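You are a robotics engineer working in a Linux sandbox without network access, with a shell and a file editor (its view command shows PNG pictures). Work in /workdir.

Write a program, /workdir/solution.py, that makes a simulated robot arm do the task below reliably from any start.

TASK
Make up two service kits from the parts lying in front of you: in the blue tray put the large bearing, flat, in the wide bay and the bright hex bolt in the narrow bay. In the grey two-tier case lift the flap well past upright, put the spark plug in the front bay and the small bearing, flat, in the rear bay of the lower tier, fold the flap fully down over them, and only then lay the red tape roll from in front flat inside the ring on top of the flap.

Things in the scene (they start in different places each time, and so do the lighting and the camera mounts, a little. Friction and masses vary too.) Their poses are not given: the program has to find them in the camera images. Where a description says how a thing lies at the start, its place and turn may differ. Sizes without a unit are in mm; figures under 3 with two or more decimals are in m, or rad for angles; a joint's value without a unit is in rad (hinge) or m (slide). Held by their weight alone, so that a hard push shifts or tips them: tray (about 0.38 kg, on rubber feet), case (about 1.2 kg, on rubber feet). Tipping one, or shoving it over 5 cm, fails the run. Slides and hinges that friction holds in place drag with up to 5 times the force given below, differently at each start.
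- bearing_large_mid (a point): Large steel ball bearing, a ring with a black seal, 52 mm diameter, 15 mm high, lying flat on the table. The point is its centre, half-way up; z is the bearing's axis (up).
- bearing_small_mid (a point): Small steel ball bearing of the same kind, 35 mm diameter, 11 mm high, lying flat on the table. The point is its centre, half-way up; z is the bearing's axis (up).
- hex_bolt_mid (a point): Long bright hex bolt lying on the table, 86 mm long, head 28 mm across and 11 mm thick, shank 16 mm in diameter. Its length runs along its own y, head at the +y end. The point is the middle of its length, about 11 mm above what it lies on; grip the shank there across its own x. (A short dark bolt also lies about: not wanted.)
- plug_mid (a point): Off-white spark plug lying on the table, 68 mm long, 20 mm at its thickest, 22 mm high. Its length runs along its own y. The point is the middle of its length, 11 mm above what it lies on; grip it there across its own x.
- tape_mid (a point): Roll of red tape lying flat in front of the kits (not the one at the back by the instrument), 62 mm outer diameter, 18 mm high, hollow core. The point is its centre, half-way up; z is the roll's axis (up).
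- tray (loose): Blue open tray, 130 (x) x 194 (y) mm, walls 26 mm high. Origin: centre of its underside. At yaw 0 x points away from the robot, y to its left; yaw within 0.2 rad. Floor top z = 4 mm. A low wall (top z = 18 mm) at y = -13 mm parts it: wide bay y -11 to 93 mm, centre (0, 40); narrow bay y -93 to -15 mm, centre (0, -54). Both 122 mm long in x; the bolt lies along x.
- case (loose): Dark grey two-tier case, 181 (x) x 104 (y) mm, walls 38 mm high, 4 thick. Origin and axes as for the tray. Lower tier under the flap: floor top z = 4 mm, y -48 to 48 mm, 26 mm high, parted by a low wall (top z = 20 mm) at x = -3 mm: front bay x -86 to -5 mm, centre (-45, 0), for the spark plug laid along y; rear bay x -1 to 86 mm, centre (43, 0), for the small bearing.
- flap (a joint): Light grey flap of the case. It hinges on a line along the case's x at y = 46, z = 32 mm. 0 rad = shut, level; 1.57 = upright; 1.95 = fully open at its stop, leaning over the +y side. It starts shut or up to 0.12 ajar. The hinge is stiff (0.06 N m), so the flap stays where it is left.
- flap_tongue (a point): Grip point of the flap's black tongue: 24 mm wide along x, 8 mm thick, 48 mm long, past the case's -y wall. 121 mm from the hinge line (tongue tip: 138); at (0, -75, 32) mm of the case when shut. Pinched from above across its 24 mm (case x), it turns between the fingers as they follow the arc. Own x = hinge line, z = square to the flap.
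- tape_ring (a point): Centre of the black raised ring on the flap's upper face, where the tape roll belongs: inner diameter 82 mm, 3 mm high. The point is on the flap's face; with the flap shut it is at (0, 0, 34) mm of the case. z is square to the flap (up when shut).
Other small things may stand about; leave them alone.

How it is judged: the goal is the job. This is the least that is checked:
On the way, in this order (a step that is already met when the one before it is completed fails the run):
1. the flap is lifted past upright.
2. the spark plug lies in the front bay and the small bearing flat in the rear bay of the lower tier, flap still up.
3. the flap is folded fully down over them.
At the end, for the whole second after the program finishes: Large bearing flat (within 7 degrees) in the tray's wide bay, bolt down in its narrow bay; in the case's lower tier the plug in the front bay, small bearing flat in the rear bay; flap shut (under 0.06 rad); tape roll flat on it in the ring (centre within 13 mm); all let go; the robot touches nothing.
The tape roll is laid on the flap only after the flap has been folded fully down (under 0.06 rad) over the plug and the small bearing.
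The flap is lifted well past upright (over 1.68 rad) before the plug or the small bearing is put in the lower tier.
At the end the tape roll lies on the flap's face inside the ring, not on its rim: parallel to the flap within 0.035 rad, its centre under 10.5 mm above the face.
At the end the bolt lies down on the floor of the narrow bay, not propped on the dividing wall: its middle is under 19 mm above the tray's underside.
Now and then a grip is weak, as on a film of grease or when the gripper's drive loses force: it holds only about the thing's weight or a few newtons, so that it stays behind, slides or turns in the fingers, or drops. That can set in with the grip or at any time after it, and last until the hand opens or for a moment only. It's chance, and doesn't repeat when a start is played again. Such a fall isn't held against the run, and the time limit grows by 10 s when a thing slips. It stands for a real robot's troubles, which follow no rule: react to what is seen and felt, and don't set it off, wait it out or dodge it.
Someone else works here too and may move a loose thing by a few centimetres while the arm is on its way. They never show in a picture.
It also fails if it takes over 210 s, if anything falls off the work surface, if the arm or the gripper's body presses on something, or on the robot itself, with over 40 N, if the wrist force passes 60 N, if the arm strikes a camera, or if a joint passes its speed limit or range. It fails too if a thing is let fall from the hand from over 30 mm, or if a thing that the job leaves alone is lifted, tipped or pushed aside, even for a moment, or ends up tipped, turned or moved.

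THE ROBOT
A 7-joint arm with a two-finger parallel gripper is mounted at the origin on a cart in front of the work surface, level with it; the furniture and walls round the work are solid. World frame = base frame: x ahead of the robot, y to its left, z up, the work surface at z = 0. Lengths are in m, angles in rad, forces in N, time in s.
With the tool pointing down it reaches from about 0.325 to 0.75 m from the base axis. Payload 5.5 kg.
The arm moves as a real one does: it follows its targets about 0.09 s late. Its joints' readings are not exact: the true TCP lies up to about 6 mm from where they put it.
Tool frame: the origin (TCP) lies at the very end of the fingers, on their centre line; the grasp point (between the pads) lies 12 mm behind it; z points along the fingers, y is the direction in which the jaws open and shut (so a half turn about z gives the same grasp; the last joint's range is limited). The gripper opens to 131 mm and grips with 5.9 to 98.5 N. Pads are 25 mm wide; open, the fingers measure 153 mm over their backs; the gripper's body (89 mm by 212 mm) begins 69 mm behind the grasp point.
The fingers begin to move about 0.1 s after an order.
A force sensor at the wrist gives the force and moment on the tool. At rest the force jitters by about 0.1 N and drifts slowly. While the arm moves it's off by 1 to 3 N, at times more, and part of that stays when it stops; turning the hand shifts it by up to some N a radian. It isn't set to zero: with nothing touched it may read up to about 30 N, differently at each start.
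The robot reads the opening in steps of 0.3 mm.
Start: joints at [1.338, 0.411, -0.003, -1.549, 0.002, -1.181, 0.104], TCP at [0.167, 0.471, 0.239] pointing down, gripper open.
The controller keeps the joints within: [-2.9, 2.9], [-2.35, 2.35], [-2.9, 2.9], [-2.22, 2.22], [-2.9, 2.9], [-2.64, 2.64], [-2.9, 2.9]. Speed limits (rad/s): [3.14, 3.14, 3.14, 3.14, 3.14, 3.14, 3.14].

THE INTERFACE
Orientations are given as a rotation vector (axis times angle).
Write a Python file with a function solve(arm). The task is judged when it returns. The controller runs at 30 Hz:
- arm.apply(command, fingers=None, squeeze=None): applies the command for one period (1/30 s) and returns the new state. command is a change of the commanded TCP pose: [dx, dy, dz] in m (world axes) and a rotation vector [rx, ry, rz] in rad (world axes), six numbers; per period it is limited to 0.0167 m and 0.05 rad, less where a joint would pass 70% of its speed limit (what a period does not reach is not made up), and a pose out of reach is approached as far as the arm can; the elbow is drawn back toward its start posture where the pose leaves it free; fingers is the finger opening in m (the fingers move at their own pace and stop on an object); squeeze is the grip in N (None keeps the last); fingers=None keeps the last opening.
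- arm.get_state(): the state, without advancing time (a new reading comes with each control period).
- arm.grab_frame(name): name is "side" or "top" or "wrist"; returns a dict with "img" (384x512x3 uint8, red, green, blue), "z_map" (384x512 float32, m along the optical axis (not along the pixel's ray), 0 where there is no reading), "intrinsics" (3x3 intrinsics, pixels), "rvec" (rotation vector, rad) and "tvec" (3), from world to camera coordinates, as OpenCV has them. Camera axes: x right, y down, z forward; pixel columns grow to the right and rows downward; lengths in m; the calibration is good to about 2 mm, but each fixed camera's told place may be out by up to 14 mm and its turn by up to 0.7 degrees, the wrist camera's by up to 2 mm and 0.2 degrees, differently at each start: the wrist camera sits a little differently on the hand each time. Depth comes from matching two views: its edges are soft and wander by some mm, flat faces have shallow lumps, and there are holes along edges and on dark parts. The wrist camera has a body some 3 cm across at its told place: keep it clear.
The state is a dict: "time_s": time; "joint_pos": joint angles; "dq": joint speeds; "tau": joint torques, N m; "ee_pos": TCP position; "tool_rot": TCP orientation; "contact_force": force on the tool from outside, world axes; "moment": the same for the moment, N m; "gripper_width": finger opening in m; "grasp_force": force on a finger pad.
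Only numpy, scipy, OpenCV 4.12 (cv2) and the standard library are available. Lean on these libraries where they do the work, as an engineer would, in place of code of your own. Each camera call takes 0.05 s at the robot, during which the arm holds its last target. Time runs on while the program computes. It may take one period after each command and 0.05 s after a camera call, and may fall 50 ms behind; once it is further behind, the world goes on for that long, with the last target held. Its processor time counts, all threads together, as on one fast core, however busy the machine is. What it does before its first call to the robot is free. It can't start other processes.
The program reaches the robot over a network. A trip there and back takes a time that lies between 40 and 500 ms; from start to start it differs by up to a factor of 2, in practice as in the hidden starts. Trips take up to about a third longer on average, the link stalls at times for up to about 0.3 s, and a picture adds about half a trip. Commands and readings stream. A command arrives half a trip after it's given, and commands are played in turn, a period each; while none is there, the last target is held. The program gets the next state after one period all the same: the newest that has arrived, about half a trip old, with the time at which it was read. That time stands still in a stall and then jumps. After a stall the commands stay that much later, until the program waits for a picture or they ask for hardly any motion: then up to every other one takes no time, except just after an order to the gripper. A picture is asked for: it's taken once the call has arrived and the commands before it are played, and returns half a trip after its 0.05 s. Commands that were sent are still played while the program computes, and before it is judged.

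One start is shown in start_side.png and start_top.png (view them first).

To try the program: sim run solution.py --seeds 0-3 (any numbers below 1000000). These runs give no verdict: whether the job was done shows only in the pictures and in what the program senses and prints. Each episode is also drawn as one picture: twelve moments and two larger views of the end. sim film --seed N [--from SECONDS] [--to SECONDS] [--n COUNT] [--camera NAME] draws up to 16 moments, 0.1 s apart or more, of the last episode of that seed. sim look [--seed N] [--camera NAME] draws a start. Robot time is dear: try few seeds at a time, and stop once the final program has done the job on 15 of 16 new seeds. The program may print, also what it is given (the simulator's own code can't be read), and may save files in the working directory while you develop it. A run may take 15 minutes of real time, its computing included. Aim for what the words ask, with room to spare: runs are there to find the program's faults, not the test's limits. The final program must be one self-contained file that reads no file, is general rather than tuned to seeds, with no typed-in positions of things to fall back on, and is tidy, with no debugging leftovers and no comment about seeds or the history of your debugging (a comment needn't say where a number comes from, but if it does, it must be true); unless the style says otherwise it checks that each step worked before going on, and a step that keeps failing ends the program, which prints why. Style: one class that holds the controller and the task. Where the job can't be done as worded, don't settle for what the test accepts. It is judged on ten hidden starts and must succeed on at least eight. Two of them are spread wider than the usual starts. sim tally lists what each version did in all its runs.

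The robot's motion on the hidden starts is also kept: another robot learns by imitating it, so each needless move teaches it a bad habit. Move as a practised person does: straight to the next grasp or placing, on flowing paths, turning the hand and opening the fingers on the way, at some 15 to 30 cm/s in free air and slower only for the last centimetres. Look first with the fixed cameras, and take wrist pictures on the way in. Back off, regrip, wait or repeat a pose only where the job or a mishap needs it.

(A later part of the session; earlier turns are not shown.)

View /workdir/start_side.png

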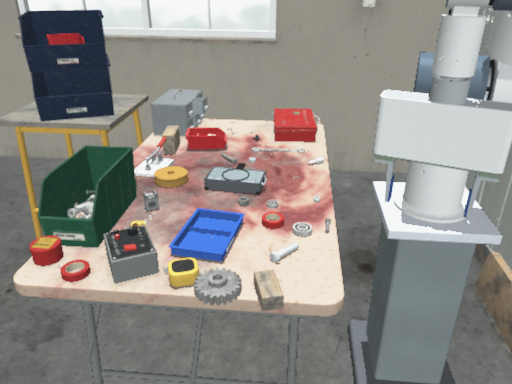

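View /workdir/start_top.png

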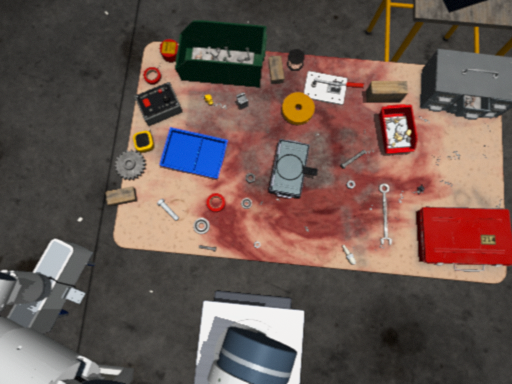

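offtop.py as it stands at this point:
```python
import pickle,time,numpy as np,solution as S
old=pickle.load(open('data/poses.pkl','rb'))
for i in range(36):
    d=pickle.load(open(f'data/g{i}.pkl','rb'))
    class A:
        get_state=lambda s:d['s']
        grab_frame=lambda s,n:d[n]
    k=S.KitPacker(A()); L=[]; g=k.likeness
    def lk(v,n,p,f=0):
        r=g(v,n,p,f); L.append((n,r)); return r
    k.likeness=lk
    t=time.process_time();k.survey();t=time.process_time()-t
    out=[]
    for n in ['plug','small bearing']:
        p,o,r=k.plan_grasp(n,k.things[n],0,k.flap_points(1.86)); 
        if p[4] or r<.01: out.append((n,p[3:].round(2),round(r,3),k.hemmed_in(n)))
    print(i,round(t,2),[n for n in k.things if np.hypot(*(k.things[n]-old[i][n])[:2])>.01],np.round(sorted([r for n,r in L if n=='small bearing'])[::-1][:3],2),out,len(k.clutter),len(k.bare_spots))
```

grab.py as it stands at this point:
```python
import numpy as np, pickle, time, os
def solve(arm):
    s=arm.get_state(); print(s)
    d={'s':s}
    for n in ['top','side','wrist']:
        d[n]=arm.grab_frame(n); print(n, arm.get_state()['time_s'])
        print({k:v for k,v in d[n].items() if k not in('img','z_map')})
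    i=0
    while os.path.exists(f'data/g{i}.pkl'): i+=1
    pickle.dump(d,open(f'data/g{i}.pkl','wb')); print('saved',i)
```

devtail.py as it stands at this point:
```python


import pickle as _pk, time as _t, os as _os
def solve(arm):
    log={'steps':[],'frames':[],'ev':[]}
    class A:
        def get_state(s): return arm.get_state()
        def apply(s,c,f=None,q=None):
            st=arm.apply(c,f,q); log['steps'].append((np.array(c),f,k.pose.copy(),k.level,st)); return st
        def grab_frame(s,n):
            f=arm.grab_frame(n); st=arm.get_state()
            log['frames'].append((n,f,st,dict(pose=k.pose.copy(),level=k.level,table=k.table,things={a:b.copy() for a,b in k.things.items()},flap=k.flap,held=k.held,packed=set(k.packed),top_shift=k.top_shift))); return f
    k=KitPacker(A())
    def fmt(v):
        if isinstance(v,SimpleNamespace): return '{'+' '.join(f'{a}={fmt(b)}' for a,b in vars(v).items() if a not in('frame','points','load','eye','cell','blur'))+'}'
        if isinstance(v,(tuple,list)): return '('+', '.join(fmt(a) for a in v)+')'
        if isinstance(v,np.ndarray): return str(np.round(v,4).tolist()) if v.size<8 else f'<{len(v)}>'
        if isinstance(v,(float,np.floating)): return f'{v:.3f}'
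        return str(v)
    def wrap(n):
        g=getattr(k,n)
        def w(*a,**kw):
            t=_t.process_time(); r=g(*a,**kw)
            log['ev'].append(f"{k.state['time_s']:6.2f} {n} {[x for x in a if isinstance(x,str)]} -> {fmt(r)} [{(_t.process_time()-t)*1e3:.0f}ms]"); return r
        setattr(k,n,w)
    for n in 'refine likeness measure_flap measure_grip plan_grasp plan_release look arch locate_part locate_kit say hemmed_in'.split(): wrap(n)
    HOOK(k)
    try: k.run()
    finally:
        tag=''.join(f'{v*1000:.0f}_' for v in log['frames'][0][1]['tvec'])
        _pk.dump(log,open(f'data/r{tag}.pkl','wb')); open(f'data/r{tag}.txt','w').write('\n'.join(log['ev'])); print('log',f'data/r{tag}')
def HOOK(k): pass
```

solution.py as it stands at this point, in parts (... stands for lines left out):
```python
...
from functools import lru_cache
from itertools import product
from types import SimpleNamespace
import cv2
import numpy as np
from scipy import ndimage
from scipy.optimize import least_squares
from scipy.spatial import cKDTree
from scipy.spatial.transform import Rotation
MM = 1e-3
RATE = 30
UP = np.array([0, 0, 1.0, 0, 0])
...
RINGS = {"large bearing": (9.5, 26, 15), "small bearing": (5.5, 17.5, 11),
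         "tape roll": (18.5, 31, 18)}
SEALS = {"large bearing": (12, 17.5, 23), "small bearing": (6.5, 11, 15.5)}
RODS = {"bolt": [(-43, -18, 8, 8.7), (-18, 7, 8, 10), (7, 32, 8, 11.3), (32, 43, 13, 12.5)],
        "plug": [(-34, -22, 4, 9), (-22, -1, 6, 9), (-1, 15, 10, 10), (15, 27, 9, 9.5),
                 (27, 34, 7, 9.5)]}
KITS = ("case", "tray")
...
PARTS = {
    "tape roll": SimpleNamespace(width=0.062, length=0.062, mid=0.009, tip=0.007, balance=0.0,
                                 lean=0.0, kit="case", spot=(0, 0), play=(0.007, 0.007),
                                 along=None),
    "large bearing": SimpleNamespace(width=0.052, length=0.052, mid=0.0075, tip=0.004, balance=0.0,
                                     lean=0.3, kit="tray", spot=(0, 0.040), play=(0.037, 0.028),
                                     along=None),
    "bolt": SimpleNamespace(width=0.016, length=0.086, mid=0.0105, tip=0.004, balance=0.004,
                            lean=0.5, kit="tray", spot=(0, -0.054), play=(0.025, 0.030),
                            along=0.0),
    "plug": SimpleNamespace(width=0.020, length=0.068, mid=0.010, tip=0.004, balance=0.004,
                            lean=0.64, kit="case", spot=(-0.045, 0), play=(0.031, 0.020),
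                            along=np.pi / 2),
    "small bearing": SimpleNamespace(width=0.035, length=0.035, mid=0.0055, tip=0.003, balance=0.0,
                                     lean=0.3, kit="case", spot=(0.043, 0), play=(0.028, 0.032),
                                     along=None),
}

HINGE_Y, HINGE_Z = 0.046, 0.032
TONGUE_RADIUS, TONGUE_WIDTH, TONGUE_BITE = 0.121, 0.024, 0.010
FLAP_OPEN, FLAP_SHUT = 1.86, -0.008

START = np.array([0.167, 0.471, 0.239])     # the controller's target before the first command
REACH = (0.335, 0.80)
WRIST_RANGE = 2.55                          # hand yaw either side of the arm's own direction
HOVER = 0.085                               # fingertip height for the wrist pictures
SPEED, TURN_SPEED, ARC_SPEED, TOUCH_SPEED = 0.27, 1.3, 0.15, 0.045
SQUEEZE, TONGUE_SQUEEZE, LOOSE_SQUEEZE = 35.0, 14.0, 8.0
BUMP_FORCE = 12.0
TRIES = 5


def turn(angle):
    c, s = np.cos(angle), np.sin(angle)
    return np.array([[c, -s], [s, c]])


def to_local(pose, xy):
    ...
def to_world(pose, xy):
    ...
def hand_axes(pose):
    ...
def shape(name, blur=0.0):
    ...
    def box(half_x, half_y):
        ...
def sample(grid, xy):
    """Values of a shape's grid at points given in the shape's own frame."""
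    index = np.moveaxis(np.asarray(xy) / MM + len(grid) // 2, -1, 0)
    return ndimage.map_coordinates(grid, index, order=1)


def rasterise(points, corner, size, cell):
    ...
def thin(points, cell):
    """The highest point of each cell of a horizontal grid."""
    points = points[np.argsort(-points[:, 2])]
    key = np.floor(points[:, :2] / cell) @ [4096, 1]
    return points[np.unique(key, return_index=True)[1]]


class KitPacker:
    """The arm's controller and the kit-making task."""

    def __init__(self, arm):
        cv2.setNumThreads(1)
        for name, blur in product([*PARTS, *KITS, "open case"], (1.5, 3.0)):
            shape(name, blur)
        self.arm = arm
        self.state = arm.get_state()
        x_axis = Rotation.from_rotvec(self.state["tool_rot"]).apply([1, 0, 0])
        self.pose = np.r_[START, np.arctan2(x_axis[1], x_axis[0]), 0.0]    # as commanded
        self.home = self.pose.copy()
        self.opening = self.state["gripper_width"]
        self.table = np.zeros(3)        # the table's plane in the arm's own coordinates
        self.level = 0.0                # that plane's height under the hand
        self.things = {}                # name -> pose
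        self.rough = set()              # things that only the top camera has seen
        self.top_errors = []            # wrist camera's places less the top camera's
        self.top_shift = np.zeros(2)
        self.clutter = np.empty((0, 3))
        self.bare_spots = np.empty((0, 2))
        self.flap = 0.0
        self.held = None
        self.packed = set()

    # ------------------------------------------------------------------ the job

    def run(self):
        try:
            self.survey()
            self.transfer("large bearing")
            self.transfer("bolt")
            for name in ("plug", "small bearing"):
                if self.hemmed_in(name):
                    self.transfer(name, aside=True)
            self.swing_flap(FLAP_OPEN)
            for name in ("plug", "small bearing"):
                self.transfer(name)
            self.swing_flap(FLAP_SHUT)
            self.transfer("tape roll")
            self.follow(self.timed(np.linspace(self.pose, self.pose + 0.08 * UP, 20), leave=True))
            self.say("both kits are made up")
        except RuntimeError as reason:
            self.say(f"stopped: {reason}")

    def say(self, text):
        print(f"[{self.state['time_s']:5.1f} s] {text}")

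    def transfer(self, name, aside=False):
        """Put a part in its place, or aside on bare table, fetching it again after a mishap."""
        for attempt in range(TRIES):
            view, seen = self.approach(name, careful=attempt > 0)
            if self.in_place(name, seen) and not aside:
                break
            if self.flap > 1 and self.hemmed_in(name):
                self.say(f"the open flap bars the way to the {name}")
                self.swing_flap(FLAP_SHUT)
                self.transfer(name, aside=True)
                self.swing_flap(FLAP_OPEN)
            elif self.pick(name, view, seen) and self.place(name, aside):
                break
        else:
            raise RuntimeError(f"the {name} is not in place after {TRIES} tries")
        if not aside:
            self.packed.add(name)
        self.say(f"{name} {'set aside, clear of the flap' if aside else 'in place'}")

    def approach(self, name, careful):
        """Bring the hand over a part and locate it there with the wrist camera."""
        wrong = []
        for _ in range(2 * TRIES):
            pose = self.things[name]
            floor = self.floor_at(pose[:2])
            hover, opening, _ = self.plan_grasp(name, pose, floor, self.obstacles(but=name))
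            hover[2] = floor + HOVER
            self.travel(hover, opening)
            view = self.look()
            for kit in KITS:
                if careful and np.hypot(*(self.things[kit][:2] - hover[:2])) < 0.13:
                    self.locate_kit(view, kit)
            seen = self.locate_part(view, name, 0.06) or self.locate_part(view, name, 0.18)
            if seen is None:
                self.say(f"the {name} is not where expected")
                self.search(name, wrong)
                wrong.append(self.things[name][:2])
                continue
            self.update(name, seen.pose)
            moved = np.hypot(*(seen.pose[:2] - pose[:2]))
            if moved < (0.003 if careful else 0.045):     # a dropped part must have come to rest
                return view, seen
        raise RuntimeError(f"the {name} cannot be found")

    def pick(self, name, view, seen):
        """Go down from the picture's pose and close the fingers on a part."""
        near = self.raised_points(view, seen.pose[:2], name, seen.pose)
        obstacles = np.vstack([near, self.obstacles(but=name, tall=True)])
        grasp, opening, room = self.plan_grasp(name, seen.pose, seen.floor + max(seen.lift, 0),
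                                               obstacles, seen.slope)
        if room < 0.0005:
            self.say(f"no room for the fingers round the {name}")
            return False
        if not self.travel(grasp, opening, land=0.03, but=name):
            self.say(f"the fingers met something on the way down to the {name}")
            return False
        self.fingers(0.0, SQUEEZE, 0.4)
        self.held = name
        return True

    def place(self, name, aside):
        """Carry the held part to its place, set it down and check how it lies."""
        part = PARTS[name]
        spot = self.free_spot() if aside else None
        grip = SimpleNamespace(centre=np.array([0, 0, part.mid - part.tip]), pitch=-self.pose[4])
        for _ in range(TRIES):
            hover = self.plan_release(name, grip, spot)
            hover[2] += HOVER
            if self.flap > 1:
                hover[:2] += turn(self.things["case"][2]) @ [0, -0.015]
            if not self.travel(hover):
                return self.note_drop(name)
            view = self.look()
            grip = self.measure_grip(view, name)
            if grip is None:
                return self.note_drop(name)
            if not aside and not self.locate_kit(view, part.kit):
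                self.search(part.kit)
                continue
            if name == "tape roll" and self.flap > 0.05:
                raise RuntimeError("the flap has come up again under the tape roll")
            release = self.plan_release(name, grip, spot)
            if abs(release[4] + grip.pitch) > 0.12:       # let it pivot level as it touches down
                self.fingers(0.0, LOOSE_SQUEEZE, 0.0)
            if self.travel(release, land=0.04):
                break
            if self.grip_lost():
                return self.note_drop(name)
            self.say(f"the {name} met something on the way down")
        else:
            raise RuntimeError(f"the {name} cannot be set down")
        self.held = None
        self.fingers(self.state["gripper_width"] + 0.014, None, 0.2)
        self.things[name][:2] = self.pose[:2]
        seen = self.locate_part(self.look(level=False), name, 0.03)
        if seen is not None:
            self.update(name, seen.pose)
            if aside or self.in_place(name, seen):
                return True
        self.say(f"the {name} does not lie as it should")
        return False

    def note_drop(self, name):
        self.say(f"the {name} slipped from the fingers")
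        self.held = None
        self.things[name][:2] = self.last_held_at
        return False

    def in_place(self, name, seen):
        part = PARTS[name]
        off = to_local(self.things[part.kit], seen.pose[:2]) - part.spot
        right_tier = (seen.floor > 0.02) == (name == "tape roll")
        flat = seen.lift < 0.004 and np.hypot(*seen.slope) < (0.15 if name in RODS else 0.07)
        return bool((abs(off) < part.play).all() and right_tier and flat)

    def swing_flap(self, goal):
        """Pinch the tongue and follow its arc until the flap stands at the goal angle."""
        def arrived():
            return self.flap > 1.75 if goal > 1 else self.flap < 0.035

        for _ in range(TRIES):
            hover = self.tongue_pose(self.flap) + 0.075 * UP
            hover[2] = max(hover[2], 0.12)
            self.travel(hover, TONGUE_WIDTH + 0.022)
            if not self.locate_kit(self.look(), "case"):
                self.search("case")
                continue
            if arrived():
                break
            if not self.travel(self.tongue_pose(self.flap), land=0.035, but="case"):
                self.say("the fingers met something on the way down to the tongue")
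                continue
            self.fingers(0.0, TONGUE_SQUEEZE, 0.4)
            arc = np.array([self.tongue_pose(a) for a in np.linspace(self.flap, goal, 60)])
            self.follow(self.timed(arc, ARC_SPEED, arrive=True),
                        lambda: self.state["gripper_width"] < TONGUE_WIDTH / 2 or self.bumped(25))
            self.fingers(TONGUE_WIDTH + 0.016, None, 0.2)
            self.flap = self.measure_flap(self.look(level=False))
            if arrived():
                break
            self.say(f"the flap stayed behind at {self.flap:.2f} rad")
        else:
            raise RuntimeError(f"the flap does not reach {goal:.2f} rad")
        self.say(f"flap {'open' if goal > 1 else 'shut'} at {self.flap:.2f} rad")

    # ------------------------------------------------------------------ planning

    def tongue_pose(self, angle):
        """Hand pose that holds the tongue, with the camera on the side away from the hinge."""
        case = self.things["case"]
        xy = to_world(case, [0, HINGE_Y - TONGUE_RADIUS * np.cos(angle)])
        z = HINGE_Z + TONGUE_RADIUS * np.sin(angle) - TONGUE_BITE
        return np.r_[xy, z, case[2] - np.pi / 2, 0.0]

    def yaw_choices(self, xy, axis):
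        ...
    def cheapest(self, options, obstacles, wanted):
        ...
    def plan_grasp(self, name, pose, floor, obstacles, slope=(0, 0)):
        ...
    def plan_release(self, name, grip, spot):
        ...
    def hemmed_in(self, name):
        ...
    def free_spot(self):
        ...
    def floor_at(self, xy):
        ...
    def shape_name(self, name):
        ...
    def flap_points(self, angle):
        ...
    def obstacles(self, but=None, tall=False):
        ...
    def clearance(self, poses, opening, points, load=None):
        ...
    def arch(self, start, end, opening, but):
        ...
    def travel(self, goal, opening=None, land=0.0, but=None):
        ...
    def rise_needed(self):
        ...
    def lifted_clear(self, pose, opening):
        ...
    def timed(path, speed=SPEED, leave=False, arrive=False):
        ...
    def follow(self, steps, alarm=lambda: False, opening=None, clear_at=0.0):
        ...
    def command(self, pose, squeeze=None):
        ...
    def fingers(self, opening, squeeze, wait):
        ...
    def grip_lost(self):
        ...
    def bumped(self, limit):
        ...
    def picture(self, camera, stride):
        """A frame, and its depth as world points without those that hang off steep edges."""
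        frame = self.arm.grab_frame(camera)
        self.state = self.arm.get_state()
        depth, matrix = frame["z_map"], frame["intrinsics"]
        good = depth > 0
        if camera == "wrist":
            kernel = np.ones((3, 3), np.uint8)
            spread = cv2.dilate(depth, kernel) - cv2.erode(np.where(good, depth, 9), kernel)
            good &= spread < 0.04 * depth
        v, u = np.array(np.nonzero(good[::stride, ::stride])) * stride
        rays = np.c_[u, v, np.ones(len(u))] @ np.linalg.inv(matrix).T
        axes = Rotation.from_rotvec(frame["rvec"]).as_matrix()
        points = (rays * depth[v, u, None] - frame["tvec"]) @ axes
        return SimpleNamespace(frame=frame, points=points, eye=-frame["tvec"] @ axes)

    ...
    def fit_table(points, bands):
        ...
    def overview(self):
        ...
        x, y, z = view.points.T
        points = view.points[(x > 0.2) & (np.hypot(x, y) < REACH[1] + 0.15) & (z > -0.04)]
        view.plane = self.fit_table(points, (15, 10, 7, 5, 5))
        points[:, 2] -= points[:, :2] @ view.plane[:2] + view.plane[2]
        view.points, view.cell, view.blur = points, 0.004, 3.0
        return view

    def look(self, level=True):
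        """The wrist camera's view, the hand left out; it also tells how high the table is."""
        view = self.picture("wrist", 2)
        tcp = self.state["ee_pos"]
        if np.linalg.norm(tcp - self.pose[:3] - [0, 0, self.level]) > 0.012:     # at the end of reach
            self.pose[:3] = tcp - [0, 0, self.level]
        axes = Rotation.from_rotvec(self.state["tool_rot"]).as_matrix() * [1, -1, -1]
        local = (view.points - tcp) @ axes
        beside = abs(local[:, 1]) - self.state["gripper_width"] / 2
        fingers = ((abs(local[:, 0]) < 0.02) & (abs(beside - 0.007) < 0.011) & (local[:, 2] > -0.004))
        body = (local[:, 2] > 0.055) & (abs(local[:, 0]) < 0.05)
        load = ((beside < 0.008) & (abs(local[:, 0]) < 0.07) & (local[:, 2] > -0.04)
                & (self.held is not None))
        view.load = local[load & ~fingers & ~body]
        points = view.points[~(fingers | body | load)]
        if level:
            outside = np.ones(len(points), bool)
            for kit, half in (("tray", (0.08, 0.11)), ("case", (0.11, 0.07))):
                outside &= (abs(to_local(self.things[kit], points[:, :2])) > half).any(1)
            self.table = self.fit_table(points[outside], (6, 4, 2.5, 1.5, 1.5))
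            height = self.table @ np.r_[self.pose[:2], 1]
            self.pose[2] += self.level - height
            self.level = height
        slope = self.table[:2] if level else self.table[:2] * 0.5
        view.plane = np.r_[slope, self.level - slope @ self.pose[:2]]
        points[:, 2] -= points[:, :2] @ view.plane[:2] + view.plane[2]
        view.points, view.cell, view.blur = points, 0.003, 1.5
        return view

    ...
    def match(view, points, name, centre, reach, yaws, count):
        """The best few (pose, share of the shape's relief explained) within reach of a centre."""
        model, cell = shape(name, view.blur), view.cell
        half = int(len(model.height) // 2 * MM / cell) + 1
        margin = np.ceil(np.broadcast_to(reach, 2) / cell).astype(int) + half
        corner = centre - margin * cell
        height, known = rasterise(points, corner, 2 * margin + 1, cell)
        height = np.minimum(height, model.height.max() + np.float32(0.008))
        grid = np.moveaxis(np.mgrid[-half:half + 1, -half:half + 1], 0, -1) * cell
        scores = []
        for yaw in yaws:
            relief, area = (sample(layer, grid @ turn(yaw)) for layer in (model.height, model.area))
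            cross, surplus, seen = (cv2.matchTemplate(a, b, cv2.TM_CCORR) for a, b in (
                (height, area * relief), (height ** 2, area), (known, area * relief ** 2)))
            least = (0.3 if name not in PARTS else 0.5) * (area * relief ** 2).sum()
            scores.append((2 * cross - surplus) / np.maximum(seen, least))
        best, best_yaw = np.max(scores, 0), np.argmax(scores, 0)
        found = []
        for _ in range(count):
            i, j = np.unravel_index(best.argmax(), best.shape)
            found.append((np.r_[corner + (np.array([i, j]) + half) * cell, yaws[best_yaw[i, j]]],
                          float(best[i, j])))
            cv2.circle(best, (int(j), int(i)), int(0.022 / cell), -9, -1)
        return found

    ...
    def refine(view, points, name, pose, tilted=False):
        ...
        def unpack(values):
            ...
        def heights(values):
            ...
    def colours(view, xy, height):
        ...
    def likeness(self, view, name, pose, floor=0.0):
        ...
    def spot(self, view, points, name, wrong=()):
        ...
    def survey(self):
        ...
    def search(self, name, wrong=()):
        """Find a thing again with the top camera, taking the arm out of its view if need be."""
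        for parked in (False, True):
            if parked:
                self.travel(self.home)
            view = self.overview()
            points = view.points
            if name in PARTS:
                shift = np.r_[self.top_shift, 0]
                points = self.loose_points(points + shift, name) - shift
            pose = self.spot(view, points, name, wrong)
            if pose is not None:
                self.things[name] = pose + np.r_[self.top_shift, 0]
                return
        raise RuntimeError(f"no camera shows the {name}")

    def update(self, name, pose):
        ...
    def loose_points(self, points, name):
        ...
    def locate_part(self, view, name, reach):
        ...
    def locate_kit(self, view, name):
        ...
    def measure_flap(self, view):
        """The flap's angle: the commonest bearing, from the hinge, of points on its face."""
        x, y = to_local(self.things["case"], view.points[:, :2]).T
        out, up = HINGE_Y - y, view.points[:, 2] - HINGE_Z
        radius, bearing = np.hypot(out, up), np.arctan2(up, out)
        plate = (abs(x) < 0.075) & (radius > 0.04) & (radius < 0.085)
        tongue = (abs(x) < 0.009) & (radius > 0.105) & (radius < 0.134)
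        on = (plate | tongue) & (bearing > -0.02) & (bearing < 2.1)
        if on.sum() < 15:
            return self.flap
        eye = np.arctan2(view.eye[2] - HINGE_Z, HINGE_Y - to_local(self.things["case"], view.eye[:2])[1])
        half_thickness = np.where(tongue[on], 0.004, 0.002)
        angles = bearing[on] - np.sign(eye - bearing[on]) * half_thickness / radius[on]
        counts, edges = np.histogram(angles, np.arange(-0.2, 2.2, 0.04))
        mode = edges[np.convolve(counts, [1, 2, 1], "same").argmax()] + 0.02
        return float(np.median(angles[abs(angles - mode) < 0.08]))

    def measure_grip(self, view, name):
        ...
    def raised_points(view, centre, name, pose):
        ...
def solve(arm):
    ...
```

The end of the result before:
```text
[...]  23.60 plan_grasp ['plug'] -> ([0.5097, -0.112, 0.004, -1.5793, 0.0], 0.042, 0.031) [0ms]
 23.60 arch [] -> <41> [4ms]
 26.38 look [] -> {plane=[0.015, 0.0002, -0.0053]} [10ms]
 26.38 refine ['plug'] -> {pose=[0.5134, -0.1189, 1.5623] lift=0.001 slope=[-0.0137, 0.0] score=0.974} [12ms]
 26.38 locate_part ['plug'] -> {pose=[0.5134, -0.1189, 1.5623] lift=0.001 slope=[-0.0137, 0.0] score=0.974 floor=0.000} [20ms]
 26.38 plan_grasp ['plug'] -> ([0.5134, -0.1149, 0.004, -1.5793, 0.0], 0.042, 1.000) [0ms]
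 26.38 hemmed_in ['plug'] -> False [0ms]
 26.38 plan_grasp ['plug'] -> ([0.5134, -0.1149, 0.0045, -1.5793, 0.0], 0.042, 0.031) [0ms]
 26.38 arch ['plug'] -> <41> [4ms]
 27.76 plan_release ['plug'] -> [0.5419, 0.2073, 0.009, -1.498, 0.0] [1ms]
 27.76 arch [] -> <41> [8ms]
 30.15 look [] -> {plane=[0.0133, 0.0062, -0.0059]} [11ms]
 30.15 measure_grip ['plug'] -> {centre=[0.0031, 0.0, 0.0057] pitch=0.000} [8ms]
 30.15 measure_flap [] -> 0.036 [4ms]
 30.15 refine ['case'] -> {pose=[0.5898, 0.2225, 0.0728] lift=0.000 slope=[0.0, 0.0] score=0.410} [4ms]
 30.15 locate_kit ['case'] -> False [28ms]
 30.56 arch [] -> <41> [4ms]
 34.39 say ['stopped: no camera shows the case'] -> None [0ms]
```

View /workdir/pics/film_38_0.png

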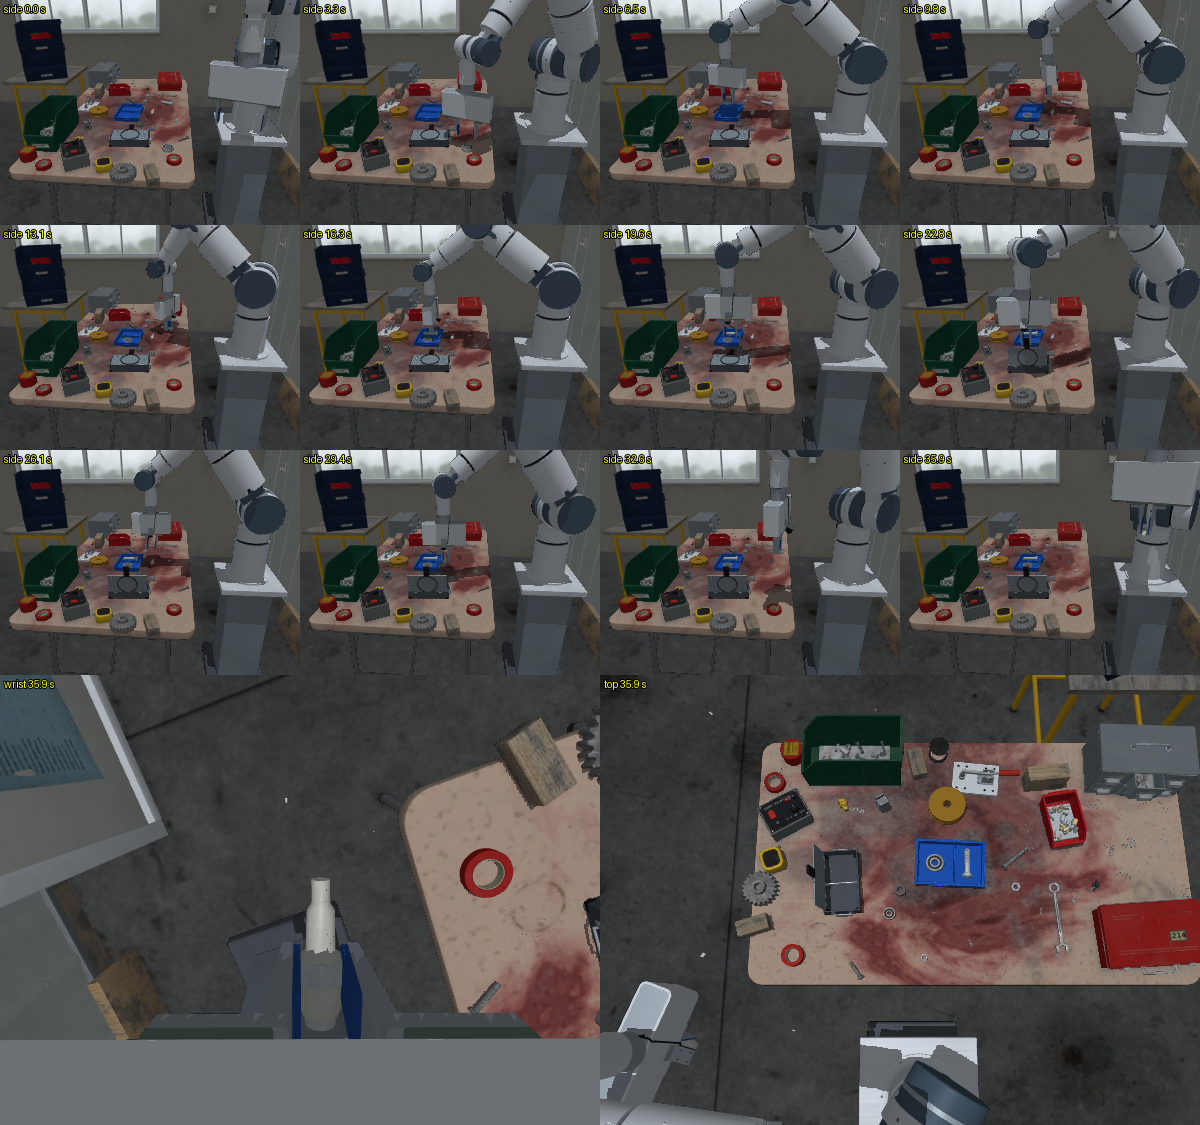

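```bash
cd /workdir; cat > rp.py <<'E'
import pickle,numpy as np,cv2,sys,solution as S
np.set_printoptions(suppress=True,precision=4,linewidth=200)
def load(p): return pickle.load(open(p if p.endswith('pkl') else p+'.pkl','rb'))
def at(log,t):
    n,f,st,d=min(log['frames'],key=lambda x:abs(x[2]['time_s']-t))
    class A:
        get_state=lambda s:st
        grab_frame=lambda s,n:f
    k=S.KitPacker(A())
    for a,b in d.items(): setattr(k,a,pickle.loads(pickle.dumps(b)))
    return k,f
def draw(k,f,v,half=.14):
    c=k.pose[:2];p=S.thin(v.points,.001);ij=((c+half-p[:,:2])/.001).astype(int);n=int(2*half/.001)
    ok=((ij>=0)&(ij<n)).all(1);H=np.full((n,n),-1.);H[tuple(ij[ok].T)]=p[ok,2];H=np.where(H<-.5,cv2.dilate(H,np.ones((2,2))),H)
    im=cv2.applyColorMap(np.clip((H+.002)/.05*255,0,255).astype('u1'),cv2.COLORMAP_TURBO);im[H==-1]=0
    im=cv2.resize(im,(512,512),interpolation=0)
    for name,pose in k.things.items():
        m=S.shape(k.shape_name(name)).solid;cn=cv2.findContours(m.astype('u1'),0,2)[0][0][:,0,::-1]
        q=S.to_world(pose,(cn-len(m)//2)*.001);cv2.polylines(im,[((c+half-q)/2/half*512)[:,::-1].astype('i4')],1,(255,255,255))
    return np.vstack([f['img'][...,::-1],im])
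if __name__=='__main__':
    log=load(sys.argv[1]);a=[]
    for t in sys.argv[2:]:
        k,f=at(log,float(t));v=k.look(level=k.pose[2]>.06);a.append(draw(k,f,v))
    cv2.imwrite('o0.png',np.hstack(a))
E
cat > st.py <<'E'
from rp import *
log=load(sys.argv[1]);a,b=map(float,sys.argv[2:4]);n=int(sys.argv[4]) if len(sys.argv)>4 else 3
for c,f,p,l,s in [x for x in log['steps'] if a<=x[4]['time_s']<=b][::n]:
    print(f"{s['time_s']:.2f}",p[:4],s['ee_pos']-[0,0,l],s['contact_force'].round(1),round(s['gripper_width'],4),round(s['grasp_force'],1),f)
E
python3 rp.py data/r55_528_1263_ 10.92 19.46 23.6 30.15; python3 st.py data/r55_528_1263_ 19.4 24.3; python3 st.py data/r55_528_1263_ 3.2 4.8
```

View /workdir/o0.png

```text
19.50 [ 0.5902  0.1327  0.1202 -1.5544] [0.5918 0.1343 0.1236] [ 3.3  4.7 -9.8] 0.0461 0.0 0.046
19.59 [ 0.5902  0.1328  0.119  -1.5532] [0.5913 0.1335 0.1223] [  3.3   3.8 -10.4] 0.0461 0.0 0.046
19.69 [ 0.5905  0.1332  0.1112 -1.5454] [0.591  0.1334 0.1212] [  3.2   3.9 -10.3] 0.0461 0.0 0.046
19.79 [ 0.5911  0.1342  0.0939 -1.5282] [0.5909 0.1332 0.1204] [ 3.5  4.1 -9.5] 0.0461 0.0 0.046
19.88 [ 0.5918  0.1352  0.0732 -1.51  ] [0.5907 0.1334 0.1173] [  2.3   3.2 -10.1] 0.0461 0.0 0.046
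20.00 [ 0.5921  0.1358  0.0564 -1.5003] [0.5926 0.1342 0.1028] [ 4.1  3.9 -9.4] 0.0461 0.0 0.046
20.10 [ 0.5922  0.1359  0.0444 -1.4981] [0.5919 0.1353 0.0815] [  4.3   2.4 -10.8] 0.0461 0.0 0.046
20.19 [ 0.5922  0.1359  0.036  -1.498 ] [0.5912 0.1359 0.0628] [  3.1   3.9 -10.1] 0.0461 0.0 0.046
20.27 [ 0.5922  0.1359  0.0309 -1.498 ] [0.5911 0.136  0.0501] [  3.8   3.1 -10.9] 0.0461 0.0 0.046
20.40 [ 0.5922  0.1359  0.0288 -1.498 ] [0.5919 0.1359 0.038 ] [  3.4   4.  -10.1] 0.0461 0.0 0.046
20.46 [ 0.5922  0.1359  0.0284 -1.498 ] [0.5921 0.1359 0.0341] [  3.2   4.  -10.5] 0.0461 0.0 0.046
20.59 [ 0.5922  0.1359  0.0284 -1.498 ] [0.5922 0.1361 0.0291] [  3.8   3.9 -10.6] 0.0461 0.0 0.0
20.69 [ 0.5922  0.1359  0.0284 -1.498 ] [0.5925 0.1361 0.0281] [  3.9   4.  -10. ] 0.0461 0.0 0.0
20.78 [ 0.5922  0.1359  0.0284 -1.498 ] [0.5919 0.1359 0.0269] [  2.9   3.6 -10. ] 0.0461 0.0 0.0
20.85 [ 0.5922  0.1359  0.0284 -1.498 ] [0.5915 0.1358 0.0262] [ 3.5  3.8 -9.6] 0.0396 0.0 0.0
20.99 [ 0.5922  0.1359  0.0286 -1.498 ] [0.5906 0.1356 0.0249] [ 2.8  4.  -8.6] 0.0238 14.0 0.0
21.08 [ 0.5922  0.1362  0.0314 -1.498 ] [0.5906 0.1356 0.0254] [  2.3   3.3 -11.9] 0.0238 14.0 0.0
21.17 [ 0.5921  0.1375  0.0398 -1.498 ] [0.5906 0.1357 0.0261] [  1.4   3.4 -12.8] 0.0238 14.0 0.0
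21.28 [ 0.5919  0.1404  0.0529 -1.498 ] [0.591  0.1359 0.0275] [  0.3   3.6 -13.6] 0.0238 14.0 0.0
21.40 [ 0.5915  0.1451  0.067  -1.498 ] [0.5919 0.1368 0.034 ] [  4.1   4.6 -14.5] 0.0238 14.0 0.0
21.49 [ 0.5911  0.1515  0.0805 -1.498 ] [0.591  0.1382 0.0445] [  3.7   5.3 -15. ] 0.0238 14.0 0.0
21.60 [ 0.5905  0.1596  0.093  -1.498 ] [0.5909 0.1412 0.0596] [  2.7   7.1 -14.9] 0.0238 14.0 0.0
21.70 [ 0.5898  0.1691  0.1045 -1.498 ] [0.5909 0.1462 0.074 ] [  0.9   4.5 -14.3] 0.0238 14.0 0.0
21.79 [ 0.589   0.1799  0.1147 -1.498 ] [0.5904 0.1532 0.0861] [  0.7   4.4 -13.6] 0.0238 14.0 0.0
21.90 [ 0.5881  0.1919  0.1235 -1.498 ] [0.5899 0.1633 0.0992] [  0.7   2.7 -13. ] 0.0238 14.0 0.0
21.98 [ 0.5872  0.2049  0.1307 -1.498 ] [0.5894 0.1722 0.1082] [  0.1   2.  -13.2] 0.0238 14.0 0.0
22.10 [ 0.5862  0.2187  0.1362 -1.498 ] [0.5884 0.186  0.1193] [  0.7   1.3 -12. ] 0.0238 14.0 0.0
22.15 [ 0.5851  0.2331  0.14   -1.498 ] [0.588  0.1923 0.1234] [  0.5   2.1 -13.8] 0.0238 14.0 0.0
22.15 [ 0.584   0.2478  0.142  -1.498 ] [0.588  0.1923 0.1234] [  0.5   2.1 -13.8] 0.0238 14.0 0.0
22.40 [ 0.583   0.2618  0.1423 -1.498 ] [0.5858 0.2257 0.1376] [ -0.3   4.2 -10.5] 0.0238 14.0 0.0
22.50 [ 0.5822  0.2736  0.1414 -1.498 ] [0.5858 0.2263 0.1379] [  0.5   4.6 -14.1] 0.0238 14.0 0.0
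22.60 [ 0.5815  0.2823  0.14   -1.498 ] [0.586  0.2327 0.1415] [  0.7   1.  -18.7] 0.0238 14.0 0.0
22.68 [ 0.5811  0.2879  0.1388 -1.498 ] [0.5862 0.2485 0.1456] [  3.5   2.  -17.2] 0.0238 14.0 0.0
22.80 [ 0.5809  0.2903  0.1381 -1.498 ] [0.5835 0.2662 0.1439] [  3.1   3.2 -18.2] 0.0238 14.0 0.0
22.88 [ 0.5809  0.2908  0.138  -1.498 ] [0.5826 0.2745 0.1428] [ 1.9  2.9 -8.1] 0.0238 14.0 0.0
22.98 [ 0.5809  0.2908  0.138  -1.498 ] [0.5821 0.2833 0.142 ] [-3.   2.3  1.3] 0.0238 14.0 0.04
23.10 [ 0.5809  0.2908  0.138  -1.498 ] [0.5816 0.2902 0.1408] [-2.6  3.9  4.1] 0.0238 14.0 0.04
23.67 [ 0.5809  0.2908  0.138  -1.498 ] [0.581  0.293  0.1381] [  2.6   3.8 -10.4] 0.0398 0.0 0.04
23.76 [ 0.5809  0.2908  0.1391 -1.498 ] [0.5809 0.2922 0.1379] [  3.3   4.1 -10. ] 0.0401 0.0 0.04
23.84 [ 0.5809  0.2908  0.1447 -1.498 ] [0.5809 0.2917 0.1375] [ 3.6  4.  -9.9] 0.0401 0.0 0.04
23.96 [ 0.5807  0.2895  0.1567 -1.4982] [0.5811 0.2911 0.1371] [  3.6   3.8 -10.2] 0.0401 0.0 0.04
24.03 [ 0.5792  0.2812  0.1686 -1.4999] [0.5805 0.2911 0.1372] [  3.7   4.7 -10.8] 0.0401 0.0 0.04
24.06 [ 0.5759  0.2624  0.1732 -1.5037] [0.5794 0.2905 0.1375] [  3.4   4.7 -11.9] 0.0401 0.0 0.041999999999999996
24.06 [ 0.5714  0.237   0.1718 -1.5088] [0.5794 0.2905 0.1375] [  3.4   4.7 -11.9] 0.0401 0.0 0.041999999999999996
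3.21 [0.404  0.2632 0.0345 1.2308] [0.4146 0.2636 0.0768] [ 3.4  6.2 -9.4] 0.074 0.0 0.074
3.32 [0.4031 0.2635 0.0217 1.2308] [0.4128 0.262  0.0623] [ 4.7  4.3 -9.6] 0.074 0.0 0.074
3.41 [0.403  0.2636 0.0128 1.2308] [0.4097 0.2619 0.0448] [ 2.4  5.8 -9.8] 0.074 0.0 0.074
3.50 [0.403  0.2636 0.0071 1.2308] [0.407  0.2623 0.0295] [  3.5   6.7 -11.6] 0.074 0.0 0.074
3.58 [0.403  0.2636 0.0046 1.2308] [0.4061 0.2626 0.0195] [  3.4   6.1 -10.7] 0.074 0.0 0.074
3.72 [0.403  0.2636 0.004  1.2308] [0.4047 0.2634 0.009 ] [  3.    6.  -10.6] 0.074 0.0 0.074
3.81 [0.403  0.2636 0.004  1.2308] [0.4041 0.2637 0.0053] [  3.4   6.1 -10.7] 0.074 0.0 0.0
3.92 [0.403  0.2636 0.004  1.2308] [0.4039 0.2638 0.0039] [  3.4   6.2 -10.5] 0.074 0.0 0.0
4.01 [0.403  0.2636 0.004  1.2308] [0.4038 0.264  0.0039] [  3.4   6.4 -10. ] 0.074 0.0 0.0
4.12 [0.403  0.2636 0.004  1.2308] [0.4035 0.2639 0.0037] [  3.4   6.  -10.1] 0.0612 0.0 0.0
4.19 [0.403  0.2636 0.004  1.2308] [0.4034 0.264  0.0037] [ 3.   6.5 -9.3] 0.0509 35.0 0.0
4.32 [0.403  0.2636 0.0051 1.2308] [0.4034 0.264  0.0037] [ 3.9  5.9 -8. ] 0.0509 35.0 0.0
4.41 [0.403  0.2636 0.0107 1.2308] [0.4034 0.264  0.0037] [ 4.1  5.8 -7.1] 0.0509 35.0 0.0
4.52 [0.4038 0.2626 0.0237 1.2308] [0.4033 0.2641 0.0037] [ 4.1  5.6 -6.3] 0.0509 35.0 0.0
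4.62 [0.4081 0.2567 0.0412 1.2308] [0.4019 0.2636 0.0039] [  4.5   7.  -13. ] 0.0509 35.0 0.0
4.68 [0.4182 0.2429 0.0565 1.2308] [0.3986 0.2616 0.0075] [  1.8   4.1 -13.3] 0.0509 35.0 0.0
```

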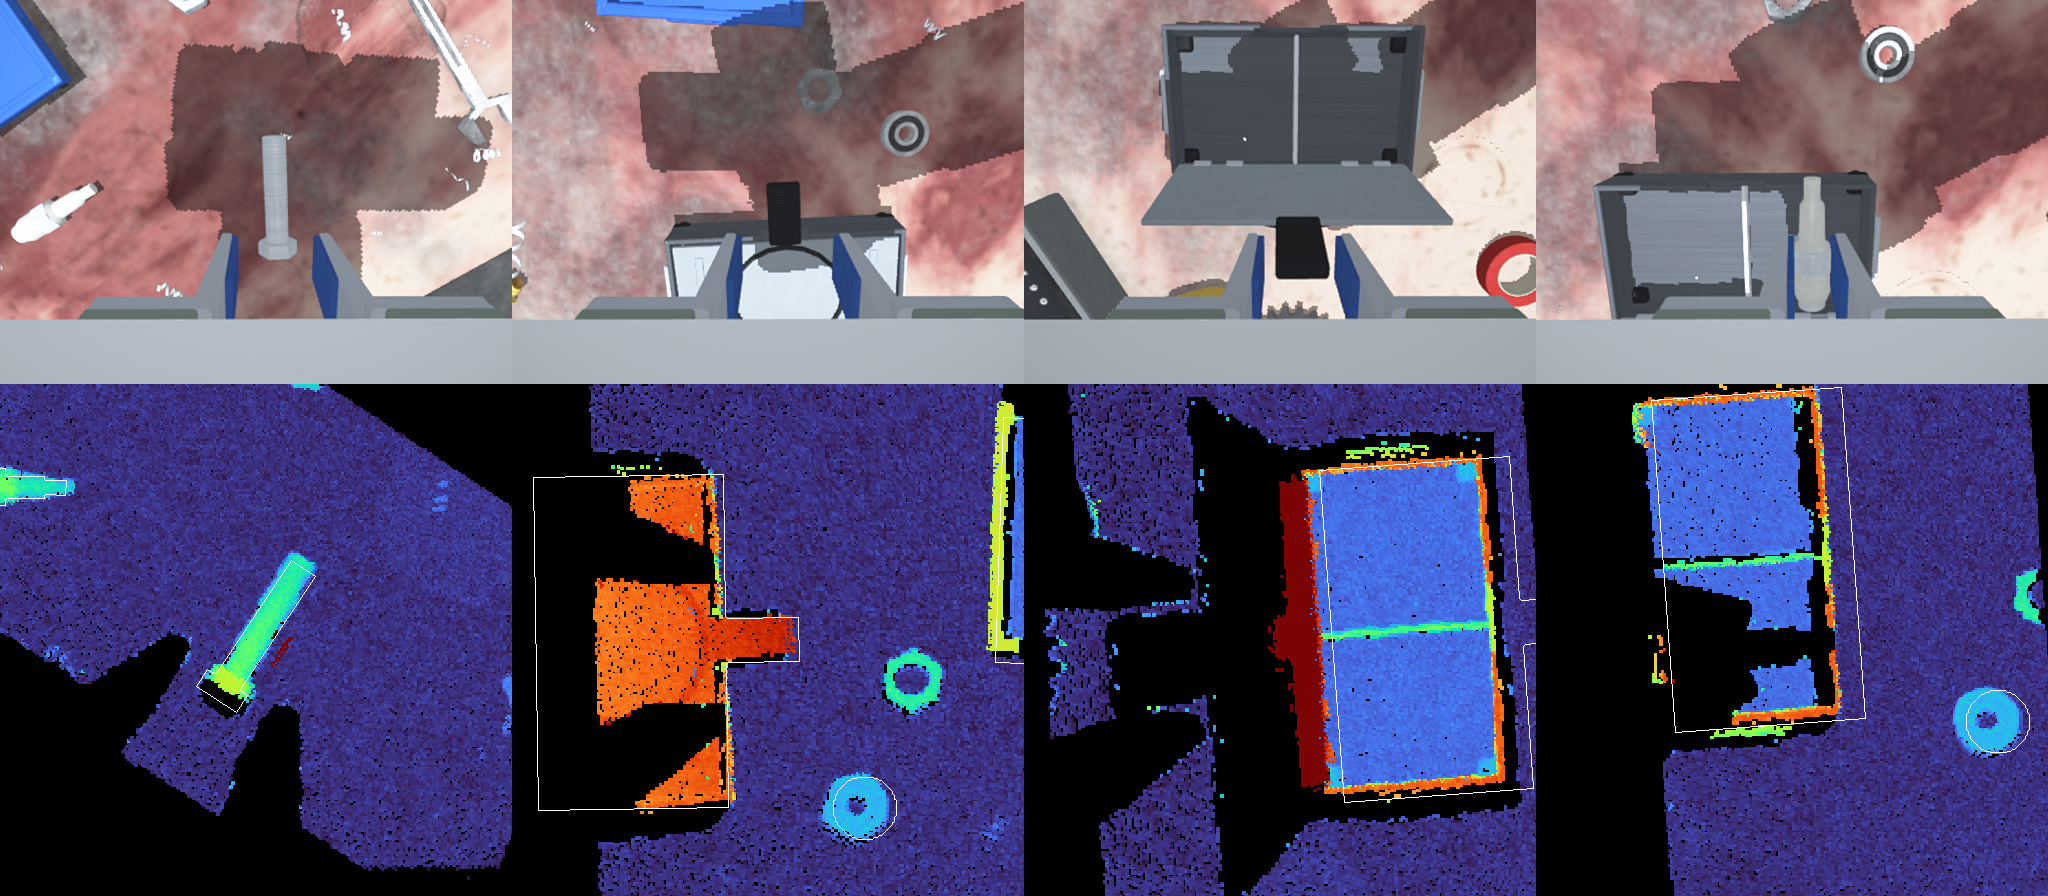

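```bash
cd /workdir; cat > ed.py <<'E'
def rep(*pairs):
    s=open('solution.py').read()
    for a,b in zip(pairs[::2],pairs[1::2]):
        assert s.count(a)==1,(s.count(a),a)
        s=s.replace(a,b)
    open('solution.py','w').write(s)
def cut(start,end,new):
    s=open('solution.py').read(); assert s.count(start)==1,start
    i=s.index(start); j=s.index(end,i); open('solution.py','w').write(s[:i]+new+s[j:])
E
python3 - <<'E'
from ed import *
rep('return ndimage.map_coordinates(grid, index, order=1)','return ndimage.map_coordinates(grid, index, float, order=1)',
'relief, area = (sample(layer, grid @ turn(yaw)) for layer in (model.height, model.area))',
'relief, area = np.float32([sample(layer, grid @ turn(yaw))\n                                       for layer in (model.height, model.area)])',
'        self.home = self.pose.copy()\n','        self.mount = None               # the hand frame as the wrist camera sees it\n',
'''        for parked in (False, True):
            if parked:
                self.travel(self.home)
''','''        for bearing in (None, 0.75, -0.7):
            if bearing is not None:
                self.travel(np.r_[turn(bearing) @ [0.5, 0], 0.15, bearing, 0])
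''',
'            self.survey()\n','            self.find_mount()\n            self.survey()\n',
'FLAP_OPEN, FLAP_SHUT = 1.86, -0.008','FLAP_OPEN, FLAP_SHUT = 1.87, -0.008',
'0.27, 1.3, 0.15, 0.045','0.27, 1.3, 0.125, 0.045',
'self.fingers(0.0, SQUEEZE, 0.4)','self.fingers(0.0, SQUEEZE, 0.3)',
'if on.sum() < 15:','if on.sum() < 60:',
'points=points, eye=-frame["tvec"] @ axes)','points=points, eye=-frame["tvec"] @ axes,\n                               axes=axes, pixels=(v // stride, u // stride))',
'''    def tongue_pose(self, angle):''','''    def tongue_pose(self, angle, radius=TONGUE_RADIUS):''',
'HINGE_Y - TONGUE_RADIUS * np.cos(angle)])','HINGE_Y - radius * np.cos(angle)])',
'HINGE_Z + TONGUE_RADIUS * np.sin(angle) -','HINGE_Z + radius * np.sin(angle) -',
)
cut('            self.fingers(0.0, TONGUE_SQUEEZE, 0.4)','            if arrived():\n                break\n            self.say(f"the flap st','''            self.carry_tongue(goal)
            view = self.look(level=False)
            self.flap = self.measure_flap(view)
            if self.flap > 1:
                self.locate_kit(view, "case")
''')
rep('''    # ------------------------------------------------------------------ planning
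''','''    def carry_tongue(self, goal):
        """Pinch the tongue, take it round to an angle and let go. The arc's radius gives way to
        the force along the flap, held slightly inward so that the case stays on its feet."""
        self.rest_force = self.state["contact_force"]
        self.fingers(0.0, TONGUE_SQUEEZE, 0.3)
        arc = np.array([[TONGUE_RADIUS * angle, 0, 0] for angle in np.linspace(self.flap, goal, 60)])
        give = 0.0
        for angle in self.timed(arc, ARC_SPEED, arrive=True)[:, 0] / TONGUE_RADIUS:
            force = self.state["contact_force"] - self.rest_force
            outward = np.r_[turn(self.things["case"][2]) @ [0, -np.cos(angle)], np.sin(angle)]
            excess = force @ outward - 4.0 * np.sin(angle)
            give = np.clip(give + TONGUE_GIVE * excess / RATE, -0.008, 0.008)
            inward = 0.002 * max(np.sin(angle) ** 2 - np.sin(self.flap) ** 2, 0)
            self.command(self.tongue_pose(angle, TONGUE_RADIUS + give - inward))
            if self.state["gripper_width"] < TONGUE_WIDTH / 2 or self.bumped(30):
                break
        self.fingers(TONGUE_WIDTH + 0.016, None, 0.2)

    # ------------------------------------------------------------------ planning
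''','BUMP_FORCE = 12.0\n','BUMP_FORCE = 12.0\nTONGUE_GIVE = 0.0005                        # m/s of radius per newton\n')
cut('        tcp = self.state["ee_pos"]\n','        if level:\n','''        axes, tcp = view.axes.T @ self.mount.axes, view.eye + self.mount.tcp @ view.axes
        if np.linalg.norm(tcp - self.pose[:3] - [0, 0, self.level]) > 0.015:     # at the end of reach
            self.pose[:3] = tcp - [0, 0, self.level]
        x, y, z = (local := (view.points - tcp) @ axes).T
        beside = abs(y) - self.state["gripper_width"] / 2
        hand = ((abs(x) < 0.02) & (abs(beside - 0.007) < 0.010) & (z > -0.004)
                | (abs(x) < 0.05) & (z > 0.055))
        load = (beside < 0.008) & (abs(x) < 0.07) & (z > -0.04) & (self.held is not None)
        view.load = local[load & ~hand]
        hidden = np.zeros(view.frame["z_map"][::2, ::2].shape, np.uint8)
        hidden[view.pixels] = hand | load
        points = view.points[cv2.dilate(hidden, np.ones((7, 7)))[view.pixels] == 0]
''')
rep('''    def look(self, level=True):''','''    def find_mount(self):
        """Note where the hand is in the wrist camera's frame, while the arm stands still."""
        view = self.picture("wrist", 8)
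        hand = Rotation.from_rotvec(self.state["tool_rot"]).as_matrix() * [1, -1, -1]
        self.mount = SimpleNamespace(axes=view.axes @ hand,
                                     tcp=view.axes @ (self.state["ee_pos"] - view.eye))

    def look(self, level=True):''')
E
sed -i 's/top_shift=k.top_shift))/top_shift=k.top_shift,mount=k.mount))/; s/log\[.frames.\]\[0\]\[1\]/log["frames"][1][1]/; s/.eye.,.cell./"eye","axes","pixels","cell"/' devtail.py
cat > seal.py <<'E'
import pickle,numpy as np,solution as S
old=pickle.load(open('data/poses.pkl','rb'));res=[]
for i in range(36):
    d=pickle.load(open(f'data/g{i}.pkl','rb'))
    class A:
        get_state=lambda s:d['s']
        grab_frame=lambda s,n:d[n]
    k=S.KitPacker(A());L=[];g=k.likeness
    def lk(v,n,p,f=0):
        if n=='small bearing':
            a=np.linspace(0,2*np.pi,16,endpoint=False);c=np.c_[np.cos(a),np.sin(a)];ce=p[:2]+np.mgrid[-7:8,-7:8].reshape(2,-1).T[:,None]*.001
            o=[]
            for ch in [slice(0,3),slice(1,3),slice(2,3)]:
                I,M,O=(k.colours(v,ce+r*.001*c,.011)[...,ch].mean(-1) for r in (6.5,11,15.5))
                o+=[np.percentile(1-M/np.minimum(I,O),30,axis=1).max(),np.percentile(1-2*M/(I+O),30,axis=1).max(),(1-M.mean(1)/np.minimum(I.mean(1),O.mean(1))).max(),np.percentile(1-M/O,25,axis=1).max()]
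            L.append((p,o))
        return g(v,n,p,f)
    k.likeness=lk;k.survey();t=k.things['small bearing'] if i==21 else old[i]['small bearing']
    tr=[o for p,o in L if np.hypot(*(p-t)[:2])<.012];fa=[o for p,o in L if np.hypot(*(p-t)[:2])>=.02]
    res.append((np.max(tr,0),np.max(fa,0)))
r=np.array(res);np.set_printoptions(precision=2,suppress=True,linewidth=200)
print(np.sort(r[:,0],0)[:3]);print(np.sort(r[:,1],0)[-3:]);print(np.sort(r[:,0]-r[:,1],0)[:3])
E
python3 seal.py
```

```text
[[0.02 0.12 0.1  0.12 0.   0.11 0.08 0.08 0.   0.11 0.08 0.08]
 [0.08 0.13 0.11 0.12 0.05 0.12 0.09 0.13 0.05 0.12 0.08 0.12]
 [0.09 0.15 0.12 0.13 0.06 0.13 0.1  0.13 0.05 0.12 0.1  0.12]]
[[0.04 0.13 0.12 0.18 0.03 0.14 0.13 0.13 0.02 0.15 0.12 0.1 ]
 [0.05 0.15 0.13 0.18 0.03 0.16 0.13 0.14 0.02 0.16 0.12 0.13]
 [0.07 0.18 0.15 0.19 0.03 0.18 0.16 0.19 0.02 0.18 0.17 0.2 ]]
[[-0.    0.01 -0.02 -0.01 -0.02 -0.02 -0.04 -0.06 -0.01 -0.03 -0.04 -0.07]
 [ 0.04  0.02  0.01 -0.01  0.05 -0.02 -0.01  0.01  0.05 -0.03 -0.01  0.02]
 [ 0.04  0.02  0.03  0.04  0.05 -0.    0.02  0.03  0.05 -0.01  0.02  0.05]]
```

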